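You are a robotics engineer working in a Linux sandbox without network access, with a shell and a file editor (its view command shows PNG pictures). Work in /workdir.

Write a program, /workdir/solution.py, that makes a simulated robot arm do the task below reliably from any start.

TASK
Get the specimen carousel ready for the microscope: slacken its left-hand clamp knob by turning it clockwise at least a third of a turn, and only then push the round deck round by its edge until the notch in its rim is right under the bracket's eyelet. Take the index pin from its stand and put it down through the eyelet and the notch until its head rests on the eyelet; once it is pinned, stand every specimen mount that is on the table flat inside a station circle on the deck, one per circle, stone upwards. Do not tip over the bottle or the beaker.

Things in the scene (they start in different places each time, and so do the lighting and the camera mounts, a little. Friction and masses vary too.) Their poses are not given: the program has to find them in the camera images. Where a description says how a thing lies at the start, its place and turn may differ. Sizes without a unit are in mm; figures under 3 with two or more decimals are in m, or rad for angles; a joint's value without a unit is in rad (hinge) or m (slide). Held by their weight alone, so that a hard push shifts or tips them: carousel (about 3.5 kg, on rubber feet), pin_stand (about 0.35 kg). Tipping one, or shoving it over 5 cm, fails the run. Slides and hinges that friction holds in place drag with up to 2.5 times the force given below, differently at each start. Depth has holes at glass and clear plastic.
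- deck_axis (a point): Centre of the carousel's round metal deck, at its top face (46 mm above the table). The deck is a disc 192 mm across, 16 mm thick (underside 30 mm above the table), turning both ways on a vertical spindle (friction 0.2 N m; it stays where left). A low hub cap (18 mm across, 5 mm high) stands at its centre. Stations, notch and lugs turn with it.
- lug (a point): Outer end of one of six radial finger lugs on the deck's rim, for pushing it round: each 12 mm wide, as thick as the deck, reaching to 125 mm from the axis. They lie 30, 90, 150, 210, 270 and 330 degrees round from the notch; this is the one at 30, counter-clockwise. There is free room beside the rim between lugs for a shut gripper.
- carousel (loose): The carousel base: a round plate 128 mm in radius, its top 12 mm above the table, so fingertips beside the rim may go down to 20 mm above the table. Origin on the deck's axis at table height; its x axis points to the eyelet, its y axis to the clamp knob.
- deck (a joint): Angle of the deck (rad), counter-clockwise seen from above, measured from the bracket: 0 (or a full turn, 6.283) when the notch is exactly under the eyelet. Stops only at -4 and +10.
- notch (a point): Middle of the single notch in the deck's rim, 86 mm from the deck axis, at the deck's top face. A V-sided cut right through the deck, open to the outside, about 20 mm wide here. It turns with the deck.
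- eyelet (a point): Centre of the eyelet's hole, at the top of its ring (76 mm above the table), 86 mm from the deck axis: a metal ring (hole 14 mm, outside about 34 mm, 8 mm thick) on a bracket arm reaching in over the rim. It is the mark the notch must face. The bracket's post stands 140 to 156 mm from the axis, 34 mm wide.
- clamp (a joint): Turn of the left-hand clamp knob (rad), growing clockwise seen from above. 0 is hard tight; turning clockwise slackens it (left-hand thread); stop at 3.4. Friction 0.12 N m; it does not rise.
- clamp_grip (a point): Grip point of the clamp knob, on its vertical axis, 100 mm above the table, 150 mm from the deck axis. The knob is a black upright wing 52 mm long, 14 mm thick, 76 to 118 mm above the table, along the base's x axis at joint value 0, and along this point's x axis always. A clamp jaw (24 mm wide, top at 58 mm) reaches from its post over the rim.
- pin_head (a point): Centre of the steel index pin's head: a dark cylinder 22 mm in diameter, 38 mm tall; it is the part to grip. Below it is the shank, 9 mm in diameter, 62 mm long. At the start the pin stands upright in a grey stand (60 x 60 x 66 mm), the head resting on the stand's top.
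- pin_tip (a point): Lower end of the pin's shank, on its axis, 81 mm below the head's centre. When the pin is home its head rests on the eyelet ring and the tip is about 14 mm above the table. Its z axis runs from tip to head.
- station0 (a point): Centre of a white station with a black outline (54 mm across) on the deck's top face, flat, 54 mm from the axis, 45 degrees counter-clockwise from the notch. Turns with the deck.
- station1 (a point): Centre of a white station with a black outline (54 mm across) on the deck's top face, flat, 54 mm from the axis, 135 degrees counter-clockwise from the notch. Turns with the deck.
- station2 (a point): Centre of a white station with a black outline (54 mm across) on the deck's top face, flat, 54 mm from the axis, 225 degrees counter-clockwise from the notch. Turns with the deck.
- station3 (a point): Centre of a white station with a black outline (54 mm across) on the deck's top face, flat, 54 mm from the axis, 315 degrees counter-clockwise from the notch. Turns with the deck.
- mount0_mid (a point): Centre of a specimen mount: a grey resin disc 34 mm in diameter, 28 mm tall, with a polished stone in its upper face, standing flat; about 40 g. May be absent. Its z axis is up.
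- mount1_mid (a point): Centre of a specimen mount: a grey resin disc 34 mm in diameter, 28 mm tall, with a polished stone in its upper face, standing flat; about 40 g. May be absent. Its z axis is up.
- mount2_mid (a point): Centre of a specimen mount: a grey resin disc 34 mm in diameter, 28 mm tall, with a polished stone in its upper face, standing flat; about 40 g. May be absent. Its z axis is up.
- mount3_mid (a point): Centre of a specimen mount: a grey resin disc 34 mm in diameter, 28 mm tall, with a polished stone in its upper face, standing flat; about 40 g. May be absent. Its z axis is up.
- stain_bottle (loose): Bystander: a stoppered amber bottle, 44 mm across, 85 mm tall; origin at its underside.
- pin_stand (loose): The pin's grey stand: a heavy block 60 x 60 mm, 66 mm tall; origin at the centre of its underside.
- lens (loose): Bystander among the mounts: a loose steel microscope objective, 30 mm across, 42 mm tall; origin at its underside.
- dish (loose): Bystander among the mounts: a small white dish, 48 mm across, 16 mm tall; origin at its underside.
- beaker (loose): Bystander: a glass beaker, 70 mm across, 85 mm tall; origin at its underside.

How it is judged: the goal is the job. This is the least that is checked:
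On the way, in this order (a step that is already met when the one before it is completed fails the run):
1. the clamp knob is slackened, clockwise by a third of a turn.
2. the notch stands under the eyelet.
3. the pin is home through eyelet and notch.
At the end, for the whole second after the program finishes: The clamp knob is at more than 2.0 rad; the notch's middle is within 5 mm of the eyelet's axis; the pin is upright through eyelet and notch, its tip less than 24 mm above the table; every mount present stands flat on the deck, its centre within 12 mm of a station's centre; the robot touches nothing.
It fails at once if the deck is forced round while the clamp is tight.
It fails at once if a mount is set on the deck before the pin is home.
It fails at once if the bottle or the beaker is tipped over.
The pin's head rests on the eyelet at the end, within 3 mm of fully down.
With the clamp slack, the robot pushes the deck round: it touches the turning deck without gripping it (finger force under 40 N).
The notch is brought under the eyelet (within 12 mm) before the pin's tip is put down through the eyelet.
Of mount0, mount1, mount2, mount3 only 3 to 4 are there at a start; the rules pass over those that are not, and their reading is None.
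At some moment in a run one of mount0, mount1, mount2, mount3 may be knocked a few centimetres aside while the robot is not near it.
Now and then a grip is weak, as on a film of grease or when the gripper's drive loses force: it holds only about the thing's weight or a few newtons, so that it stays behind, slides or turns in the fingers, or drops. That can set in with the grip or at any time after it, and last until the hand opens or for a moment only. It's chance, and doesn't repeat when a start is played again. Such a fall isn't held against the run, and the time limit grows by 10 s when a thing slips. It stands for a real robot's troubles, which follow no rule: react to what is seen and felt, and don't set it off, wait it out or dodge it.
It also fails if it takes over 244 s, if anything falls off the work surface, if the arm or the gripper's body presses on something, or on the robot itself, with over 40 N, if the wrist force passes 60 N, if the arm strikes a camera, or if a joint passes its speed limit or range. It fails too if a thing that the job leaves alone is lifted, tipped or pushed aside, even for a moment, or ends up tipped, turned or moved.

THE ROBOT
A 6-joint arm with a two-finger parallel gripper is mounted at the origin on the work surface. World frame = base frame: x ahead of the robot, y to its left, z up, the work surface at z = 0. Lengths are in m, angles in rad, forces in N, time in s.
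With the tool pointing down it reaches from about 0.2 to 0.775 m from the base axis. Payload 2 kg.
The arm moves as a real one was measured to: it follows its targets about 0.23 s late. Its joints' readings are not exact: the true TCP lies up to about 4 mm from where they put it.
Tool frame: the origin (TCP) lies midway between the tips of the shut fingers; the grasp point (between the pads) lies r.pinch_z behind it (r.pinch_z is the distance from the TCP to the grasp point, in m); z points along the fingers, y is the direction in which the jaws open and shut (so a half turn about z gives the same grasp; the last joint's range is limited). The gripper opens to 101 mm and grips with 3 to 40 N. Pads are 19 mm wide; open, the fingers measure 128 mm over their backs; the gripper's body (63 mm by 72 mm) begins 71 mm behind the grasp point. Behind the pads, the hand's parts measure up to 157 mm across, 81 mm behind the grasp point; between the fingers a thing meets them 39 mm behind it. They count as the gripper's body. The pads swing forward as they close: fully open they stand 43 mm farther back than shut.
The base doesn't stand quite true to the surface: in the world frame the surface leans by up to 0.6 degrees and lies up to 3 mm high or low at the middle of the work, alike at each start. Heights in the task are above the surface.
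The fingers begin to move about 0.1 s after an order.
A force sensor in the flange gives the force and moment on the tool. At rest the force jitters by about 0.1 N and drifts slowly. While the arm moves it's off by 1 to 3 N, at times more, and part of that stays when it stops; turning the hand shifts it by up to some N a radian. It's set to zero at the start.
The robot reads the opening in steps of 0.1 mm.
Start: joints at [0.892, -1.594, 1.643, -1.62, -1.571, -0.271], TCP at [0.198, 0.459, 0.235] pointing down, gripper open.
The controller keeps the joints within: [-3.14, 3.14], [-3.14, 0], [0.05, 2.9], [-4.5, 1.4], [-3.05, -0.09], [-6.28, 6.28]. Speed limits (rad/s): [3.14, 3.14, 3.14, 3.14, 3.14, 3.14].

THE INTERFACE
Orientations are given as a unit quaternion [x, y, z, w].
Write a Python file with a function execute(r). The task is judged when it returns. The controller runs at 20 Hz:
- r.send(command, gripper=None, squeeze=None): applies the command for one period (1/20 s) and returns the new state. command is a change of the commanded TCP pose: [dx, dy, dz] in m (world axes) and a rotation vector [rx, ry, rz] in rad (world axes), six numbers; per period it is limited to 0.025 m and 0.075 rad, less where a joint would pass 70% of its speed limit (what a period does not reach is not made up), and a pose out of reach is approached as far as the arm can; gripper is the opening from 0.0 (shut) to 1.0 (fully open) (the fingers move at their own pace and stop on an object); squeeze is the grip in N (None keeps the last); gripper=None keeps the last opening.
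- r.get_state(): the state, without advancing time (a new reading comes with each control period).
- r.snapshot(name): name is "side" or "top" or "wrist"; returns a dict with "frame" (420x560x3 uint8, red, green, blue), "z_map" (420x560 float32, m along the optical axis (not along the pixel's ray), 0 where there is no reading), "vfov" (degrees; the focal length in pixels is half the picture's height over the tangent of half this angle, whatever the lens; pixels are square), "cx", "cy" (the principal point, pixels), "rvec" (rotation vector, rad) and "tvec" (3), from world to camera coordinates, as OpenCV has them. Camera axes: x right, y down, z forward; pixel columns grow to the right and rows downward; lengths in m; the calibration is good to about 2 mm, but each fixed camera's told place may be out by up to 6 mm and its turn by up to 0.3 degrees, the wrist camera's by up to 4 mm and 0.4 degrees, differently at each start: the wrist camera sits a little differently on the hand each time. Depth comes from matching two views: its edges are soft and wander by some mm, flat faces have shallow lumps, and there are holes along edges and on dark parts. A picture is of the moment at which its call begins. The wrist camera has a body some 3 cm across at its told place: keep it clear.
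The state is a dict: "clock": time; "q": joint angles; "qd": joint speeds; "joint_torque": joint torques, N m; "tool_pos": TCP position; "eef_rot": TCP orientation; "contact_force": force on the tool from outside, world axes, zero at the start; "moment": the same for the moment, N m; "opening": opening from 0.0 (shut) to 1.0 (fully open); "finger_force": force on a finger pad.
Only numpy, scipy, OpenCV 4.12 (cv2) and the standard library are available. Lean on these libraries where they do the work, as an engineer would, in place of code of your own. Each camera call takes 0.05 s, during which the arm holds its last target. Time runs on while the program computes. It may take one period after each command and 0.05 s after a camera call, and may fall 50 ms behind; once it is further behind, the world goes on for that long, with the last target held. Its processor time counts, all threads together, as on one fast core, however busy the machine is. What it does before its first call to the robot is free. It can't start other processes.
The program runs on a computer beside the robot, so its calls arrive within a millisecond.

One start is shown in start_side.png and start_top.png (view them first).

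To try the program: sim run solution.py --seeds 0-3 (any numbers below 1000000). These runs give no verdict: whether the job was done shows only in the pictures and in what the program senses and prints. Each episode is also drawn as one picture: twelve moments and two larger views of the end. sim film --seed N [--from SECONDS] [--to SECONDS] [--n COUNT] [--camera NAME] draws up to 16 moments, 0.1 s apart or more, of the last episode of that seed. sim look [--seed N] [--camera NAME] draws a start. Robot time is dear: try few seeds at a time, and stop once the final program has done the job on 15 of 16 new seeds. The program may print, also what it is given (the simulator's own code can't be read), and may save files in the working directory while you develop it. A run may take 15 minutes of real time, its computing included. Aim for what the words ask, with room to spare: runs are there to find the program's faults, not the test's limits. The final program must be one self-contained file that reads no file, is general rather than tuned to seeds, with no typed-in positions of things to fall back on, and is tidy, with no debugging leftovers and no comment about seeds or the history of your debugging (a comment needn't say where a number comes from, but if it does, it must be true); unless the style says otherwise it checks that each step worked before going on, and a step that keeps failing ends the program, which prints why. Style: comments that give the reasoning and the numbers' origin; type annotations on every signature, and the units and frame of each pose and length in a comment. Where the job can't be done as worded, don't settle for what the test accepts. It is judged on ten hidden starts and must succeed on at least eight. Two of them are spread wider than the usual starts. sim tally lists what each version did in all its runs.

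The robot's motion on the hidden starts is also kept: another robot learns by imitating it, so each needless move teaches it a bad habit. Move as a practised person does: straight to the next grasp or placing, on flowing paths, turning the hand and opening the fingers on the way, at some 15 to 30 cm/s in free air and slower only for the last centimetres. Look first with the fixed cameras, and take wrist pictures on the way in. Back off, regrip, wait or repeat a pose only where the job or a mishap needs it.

View /workdir/start_side.png

View /workdir/start_top.png

```bash
cd /workdir; ls -la; sim --help; nproc; python3 -c "import numpy, scipy, cv2; print(numpy.__version__, scipy.__version__, cv2.__version__)"; python3 -c "import matplotlib"
```

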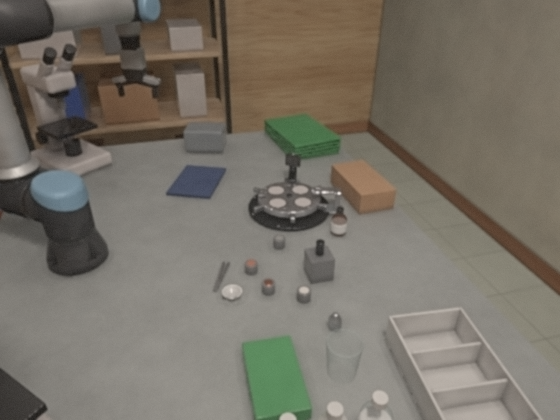

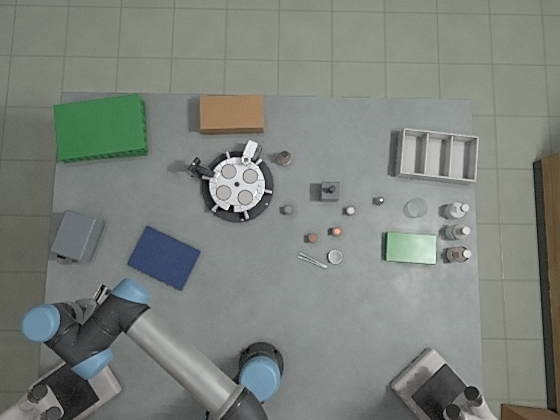

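```text
total 592
drwxr-xr-x  3 agent agent   4096 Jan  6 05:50 .
drwxr-xr-x 23 root  root    4096 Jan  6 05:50 ..
drwxr-xr-x  2 agent agent   4096 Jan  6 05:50 pics
-rw-r--r--  1 agent agent 278285 Jan  1  1970 start_side.png
-rw-r--r--  1 agent agent 311715 Jan  1  1970 start_top.png
usage: sim [-h] {run,look,film,tally} ...

positional arguments:
  {run,look,film,tally}

options:
  -h, --help            show this help message and exit
4
2.3.5 1.16.1 4.12.0
Traceback (most recent call last):
  File "<string>", line 1, in <module>
    import matplotlib
ModuleNotFoundError: No module named 'matplotlib'
```

```bash
cd /workdir; sim run --help; sim look --help; sim film --help; sim tally; ls pics
mkdir -p data dev
cat > dev/probe0.py <<'E'
import numpy as np, pickle, time, os
def execute(r):
    print([a for a in dir(r) if not a.startswith('_')], r.pinch_z)
    s=r.get_state(); print(s)
    d={n:r.snapshot(n) for n in ('top','side','wrist')}
    d['state']=s
    for n in ('top','side','wrist'):
        print(n,{k:v for k,v in d[n].items() if k not in('frame','z_map')})
    pickle.dump(d,open('/workdir/data/start_%d.pkl'%time.time_ns(),'wb'))
E
sim run dev/probe0.py --seeds 0-1; ls data pics
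```

```text
usage: sim run [-h] [--seeds SEEDS] [--film] program

positional arguments:
  program

options:
  -h, --help     show this help message and exit
  --seeds SEEDS
  --film
usage: sim look [-h] [--seed SEED] [--camera CAMERA]

options:
  -h, --help       show this help message and exit
  --seed SEED
  --camera CAMERA
usage: sim film [-h] [--seed SEED] [--from START] [--to STOP] [--n N]
                [--camera CAMERA]

options:
  -h, --help       show this help message and exit
  --seed SEED
  --from START
  --to STOP
  --n N
  --camera CAMERA
no runs yet
seed 0: ran (1.45 s)
  peaks (forces smoothed over 0.04 s; joint_speed as a share of its limit): {'wrist_N': 0.02, 'joint_speed': 0.0}
  printed:
    ['Unreachable', 'get_state', 'pinch_z', 'send', 'snapshot'] 0.015
    {'clock': 0.0, 'q': array([ 0.891696, -1.5939  ,  1.6434  , -1.6203  , -1.5708  , -0.271308]), 'qd': array([ 0.00112551, -0.00060314, -0.00187909, -0.00062174, -0.0011603 ,
           -0.00012273]), 'joint_torque': array([ 1.86438911e-01, -2.13465411e+01, -2.24826561e+01, -2.43457066e+00,
           -3.98105028e-03,  1.90808311e-02]), 'tool_pos': array([0.19828476, 0.4589951 , 0.23499387]), 'eef_rot': array([8.35638575e-01, 5.49279685e-01, 2.30956032e-06, 1.18833876e-06]), 'contact_force': array([0., 0., 0.]), 'moment': array([-5.97932999e-05, -8.41310832e-04,  5.08917672e-04]), 'finger_force': 0.0, 'opening': 1.0003174603174603}
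    top {'vfov': 49.76357078895737, 'cx': 271.22284568749046, 'cy': 206.14101785173492, 'rvec': array([ 2.13734066, -2.15322858,  0.15634262]), 'tvec': array([-0.04407801,  0.53640342,  1.51906724])}
    side {'vfov': 50.56450787342439, 'cx': 276.5751678481701, 'cy': 209.32662761269228, 'rvec': array([ 2.08602232, -0.27492203,  0.17537768]), 'tvec': array([-0.52574136,  0.11678304,  1.17441829])}
    wrist {'vfov': 53.27048189581321, 'cx': 276.19982143070195, 'cy': 209.35726033602688, 'rvec': array([-2.68231547,  0.55504277,  0.11514712]), 'tvec': array([5.93586240e-04, 3.80160222e-01, 6.09039135e-01])}
seed 1: ran (1.45 s)
  peaks (forces smoothed over 0.04 s; joint_speed as a share of its limit): {'wrist_N': 0.02, 'joint_speed': 0.0}
  printed:
    ['Unreachable', 'get_state', 'pinch_z', 'send', 'snapshot'] 0.015
    {'clock': 0.0, 'q': array([ 0.891696, -1.5939  ,  1.6434  , -1.6203  , -1.5708  , -0.271296]), 'qd': array([-1.95571497e-04,  3.28128280e-04, -1.59732886e-03,  9.38435360e-05,
            2.51585624e-03,  1.54417477e-03]), 'joint_torque': array([  0.19677641, -21.40905186, -22.45906238,  -2.42749124,
             0.04869655,   0.04440488]), 'tool_pos': array([0.19828476, 0.4589951 , 0.23499387]), 'eef_rot': array([8.35641870e-01, 5.49274671e-01, 2.30956745e-06, 1.18832490e-06]), 'contact_force': array([0., 0., 0.]), 'moment': array([0.00975127, 0.00650047, 0.00367439]), 'finger_force': 0.0, 'opening': 1.0003174603174603}
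    top {'vfov': 49.76357078895737, 'cx': 271.22284568749046, 'cy': 206.14101785173492, 'rvec': array([ 2.11756902, -2.1613874 ,  0.15779788]), 'tvec': array([-0.02069103,  0.53233004,  1.53906623])}
    side {'vfov': 50.56450787342439, 'cx': 276.5751678481701, 'cy': 209.32662761269228, 'rvec': array([ 2.09248434, -0.31415723,  0.15145762]), 'tvec': array([-0.51587069,  0.13975758,  1.17206988])}
    wrist {'vfov': 53.27048189581321, 'cx': 276.19982143070195, 'cy': 209.35726033602688, 'rvec': array([-2.68231547,  0.55504277,  0.11514712]), 'tvec': array([5.95720906e-04, 3.80159840e-01, 6.09041501e-01])}
2 run
data:
start_1799214650345496916.pkl
start_1799214650491547392.pkl

pics:
```

```bash
cd /workdir; for s in 0 1 2 3 4 5 6 7; do sim look --seed $s --camera top; done; sim look --seed 0; sim look --seed 0 --camera wrist; ls -la pics; sim tally
```

```text
picture: /workdir/pics/look_1.png
picture: /workdir/pics/look_2.png
picture: /workdir/pics/look_3.png
picture: /workdir/pics/look_4.png
picture: /workdir/pics/look_5.png
picture: /workdir/pics/look_6.png
picture: /workdir/pics/look_7.png
picture: /workdir/pics/look_8.png
picture: /workdir/pics/look_9.png
picture: /workdir/pics/look_10.png
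total 3044
drwxr-xr-x 2 agent agent   4096 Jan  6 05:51 .
drwxr-xr-x 5 agent agent   4096 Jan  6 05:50 ..
-rw-r--r-- 1 agent agent 313727 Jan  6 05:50 look_1.png
-rw-r--r-- 1 agent agent 272223 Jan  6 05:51 look_10.png
-rw-r--r-- 1 agent agent 313705 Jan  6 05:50 look_2.png
-rw-r--r-- 1 agent agent 321731 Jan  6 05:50 look_3.png
-rw-r--r-- 1 agent agent 318208 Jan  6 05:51 look_4.png
-rw-r--r-- 1 agent agent 311893 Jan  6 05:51 look_5.png
-rw-r--r-- 1 agent agent 321455 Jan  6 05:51 look_6.png
-rw-r--r-- 1 agent agent 315483 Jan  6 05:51 look_7.png
-rw-r--r-- 1 agent agent 309801 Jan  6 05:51 look_8.png
-rw-r--r-- 1 agent agent 290099 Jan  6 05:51 look_9.png
version 1, dev/probe0.py: 2 runs, on seeds 0-1; peak wrist force 0 N, highest fall 0 mm, largest shift of a thing to be left alone 0 mm
The program as it stands hasn't run.
```

```bash
cd /workdir; cat > dev/m.py <<'E'
import cv2,numpy as np
ims=[cv2.resize(cv2.imread(f'pics/look_{i}.png')[70:330,90:490],None,fx=2,fy=2,interpolation=cv2.INTER_CUBIC) for i in range(1,9)]
cv2.imwrite('data/m.png',np.vstack([np.hstack(ims[i:i+2]) for i in range(0,8,2)]))
E
python3 dev/m.py
```

View /workdir/data/m.png

View /workdir/pics/look_10.png

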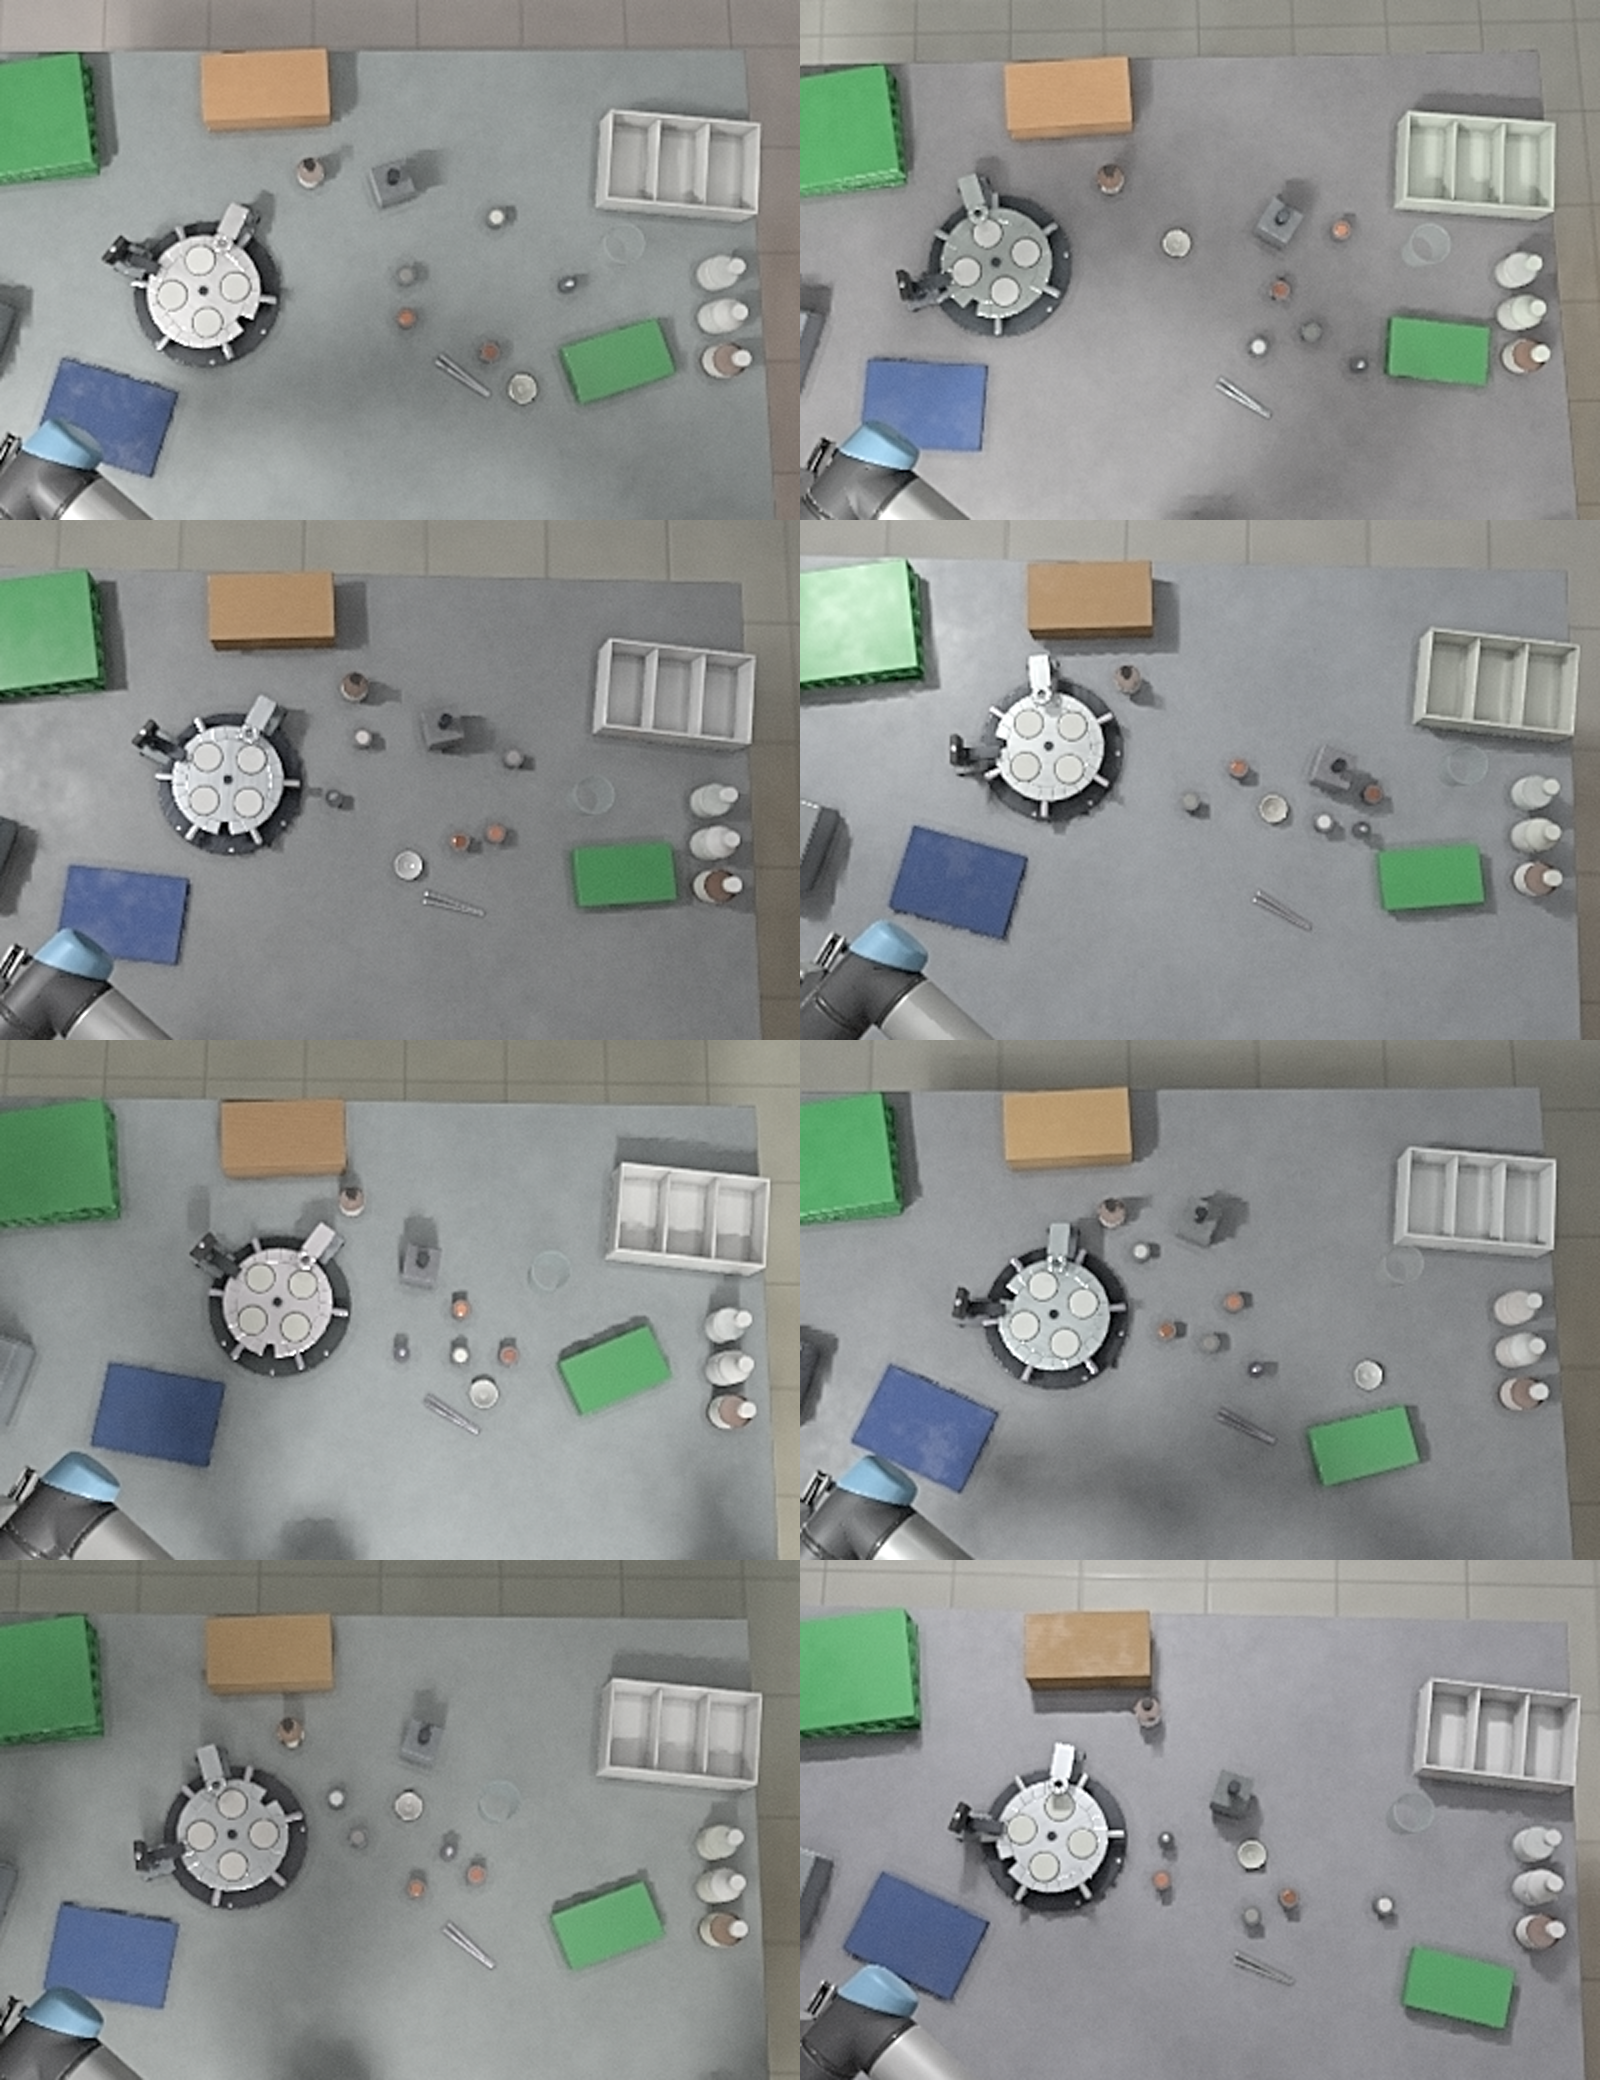

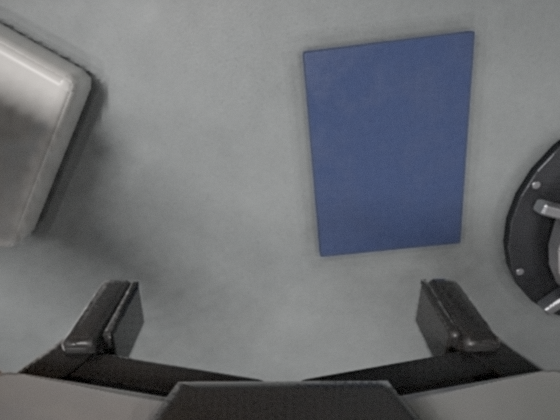

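```bash
cd /workdir; cat > dev/u.py <<'E'
import cv2,numpy as np,pickle,glob
from scipy.spatial.transform import Rotation as Rot
def cam(s):
    R=Rot.from_rotvec(s['rvec']).as_matrix(); return R,np.array(s['tvec']),210/np.tan(np.radians(s['vfov'])/2)
def cloud(s):
    R,t,f=cam(s); v,u=np.mgrid[:420,:560]; z=s['z_map']
    P=np.stack([(u-s['cx'])/f*z,(v-s['cy'])/f*z,z],-1); return (P-t)@R
def hv(s,lo=-0.01,hi=0.13):
    P=cloud(s); h=np.clip((P[...,2]-lo)/(hi-lo),0,1); im=cv2.applyColorMap((h*255).astype('u1'),cv2.COLORMAP_TURBO); im[s['z_map']==0]=0; return im
def bgr(s): return s['frame'][...,::-1].copy()
E
cat > dev/v.py <<'E'
import sys; sys.path.insert(0,'dev')
from u import *
d=pickle.load(open(sorted(glob.glob('data/start_*'))[0],'rb'))
np.set_printoptions(precision=4,suppress=True)
for n in('top','side','wrist'):
    R,t,f=cam(d[n]); print(n,-R.T@t,f,R[2])
R,t,f=cam(d['wrist']); s=d['state']; Rt=Rot.from_quat(s['eef_rot']).as_matrix()
print(Rt); print(Rt.T@(-R.T@t-s['tool_pos'])); print(Rt.T@R.T)
z=lambda im,sl:cv2.resize(im[sl],None,fx=3,fy=3,interpolation=cv2.INTER_NEAREST)
sl=np.s_[120:300,130:430]; s2=np.s_[140:350,170:470]
cv2.imwrite('data/m.png',np.vstack([np.hstack([z(bgr(d['top']),sl),z(hv(d['top']),sl)]),np.hstack([z(bgr(d['side']),s2),z(hv(d['side']),s2)])]))
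cv2.imwrite('data/m2.png',np.hstack([bgr(d['wrist']),hv(d['wrist'],-0.01,0.35)]))
E
python3 dev/v.py
```

View /workdir/data/m.png

View /workdir/data/m2.png

```text
top [ 0.2916 -0.0376  1.6019] 452.7831291150768 [ 0.152   0.0038 -0.9884]
side [ 0.2436 -1.0441  0.714 ] 444.6148036965116 [ 0.2335  0.8245 -0.5154]
wrist [0.234  0.5426 0.4078] 418.71684845643546 [-0.1578 -0.3647 -0.9177]
[[ 0.3966  0.918   0.    ]
 [ 0.918  -0.3966  0.    ]
 [ 0.      0.     -1.    ]]
[ 0.0909 -0.0004 -0.1728]
[[-0.0003 -0.9177 -0.3974]
 [ 1.     -0.0002 -0.0002]
 [ 0.0001 -0.3974  0.9177]]
```

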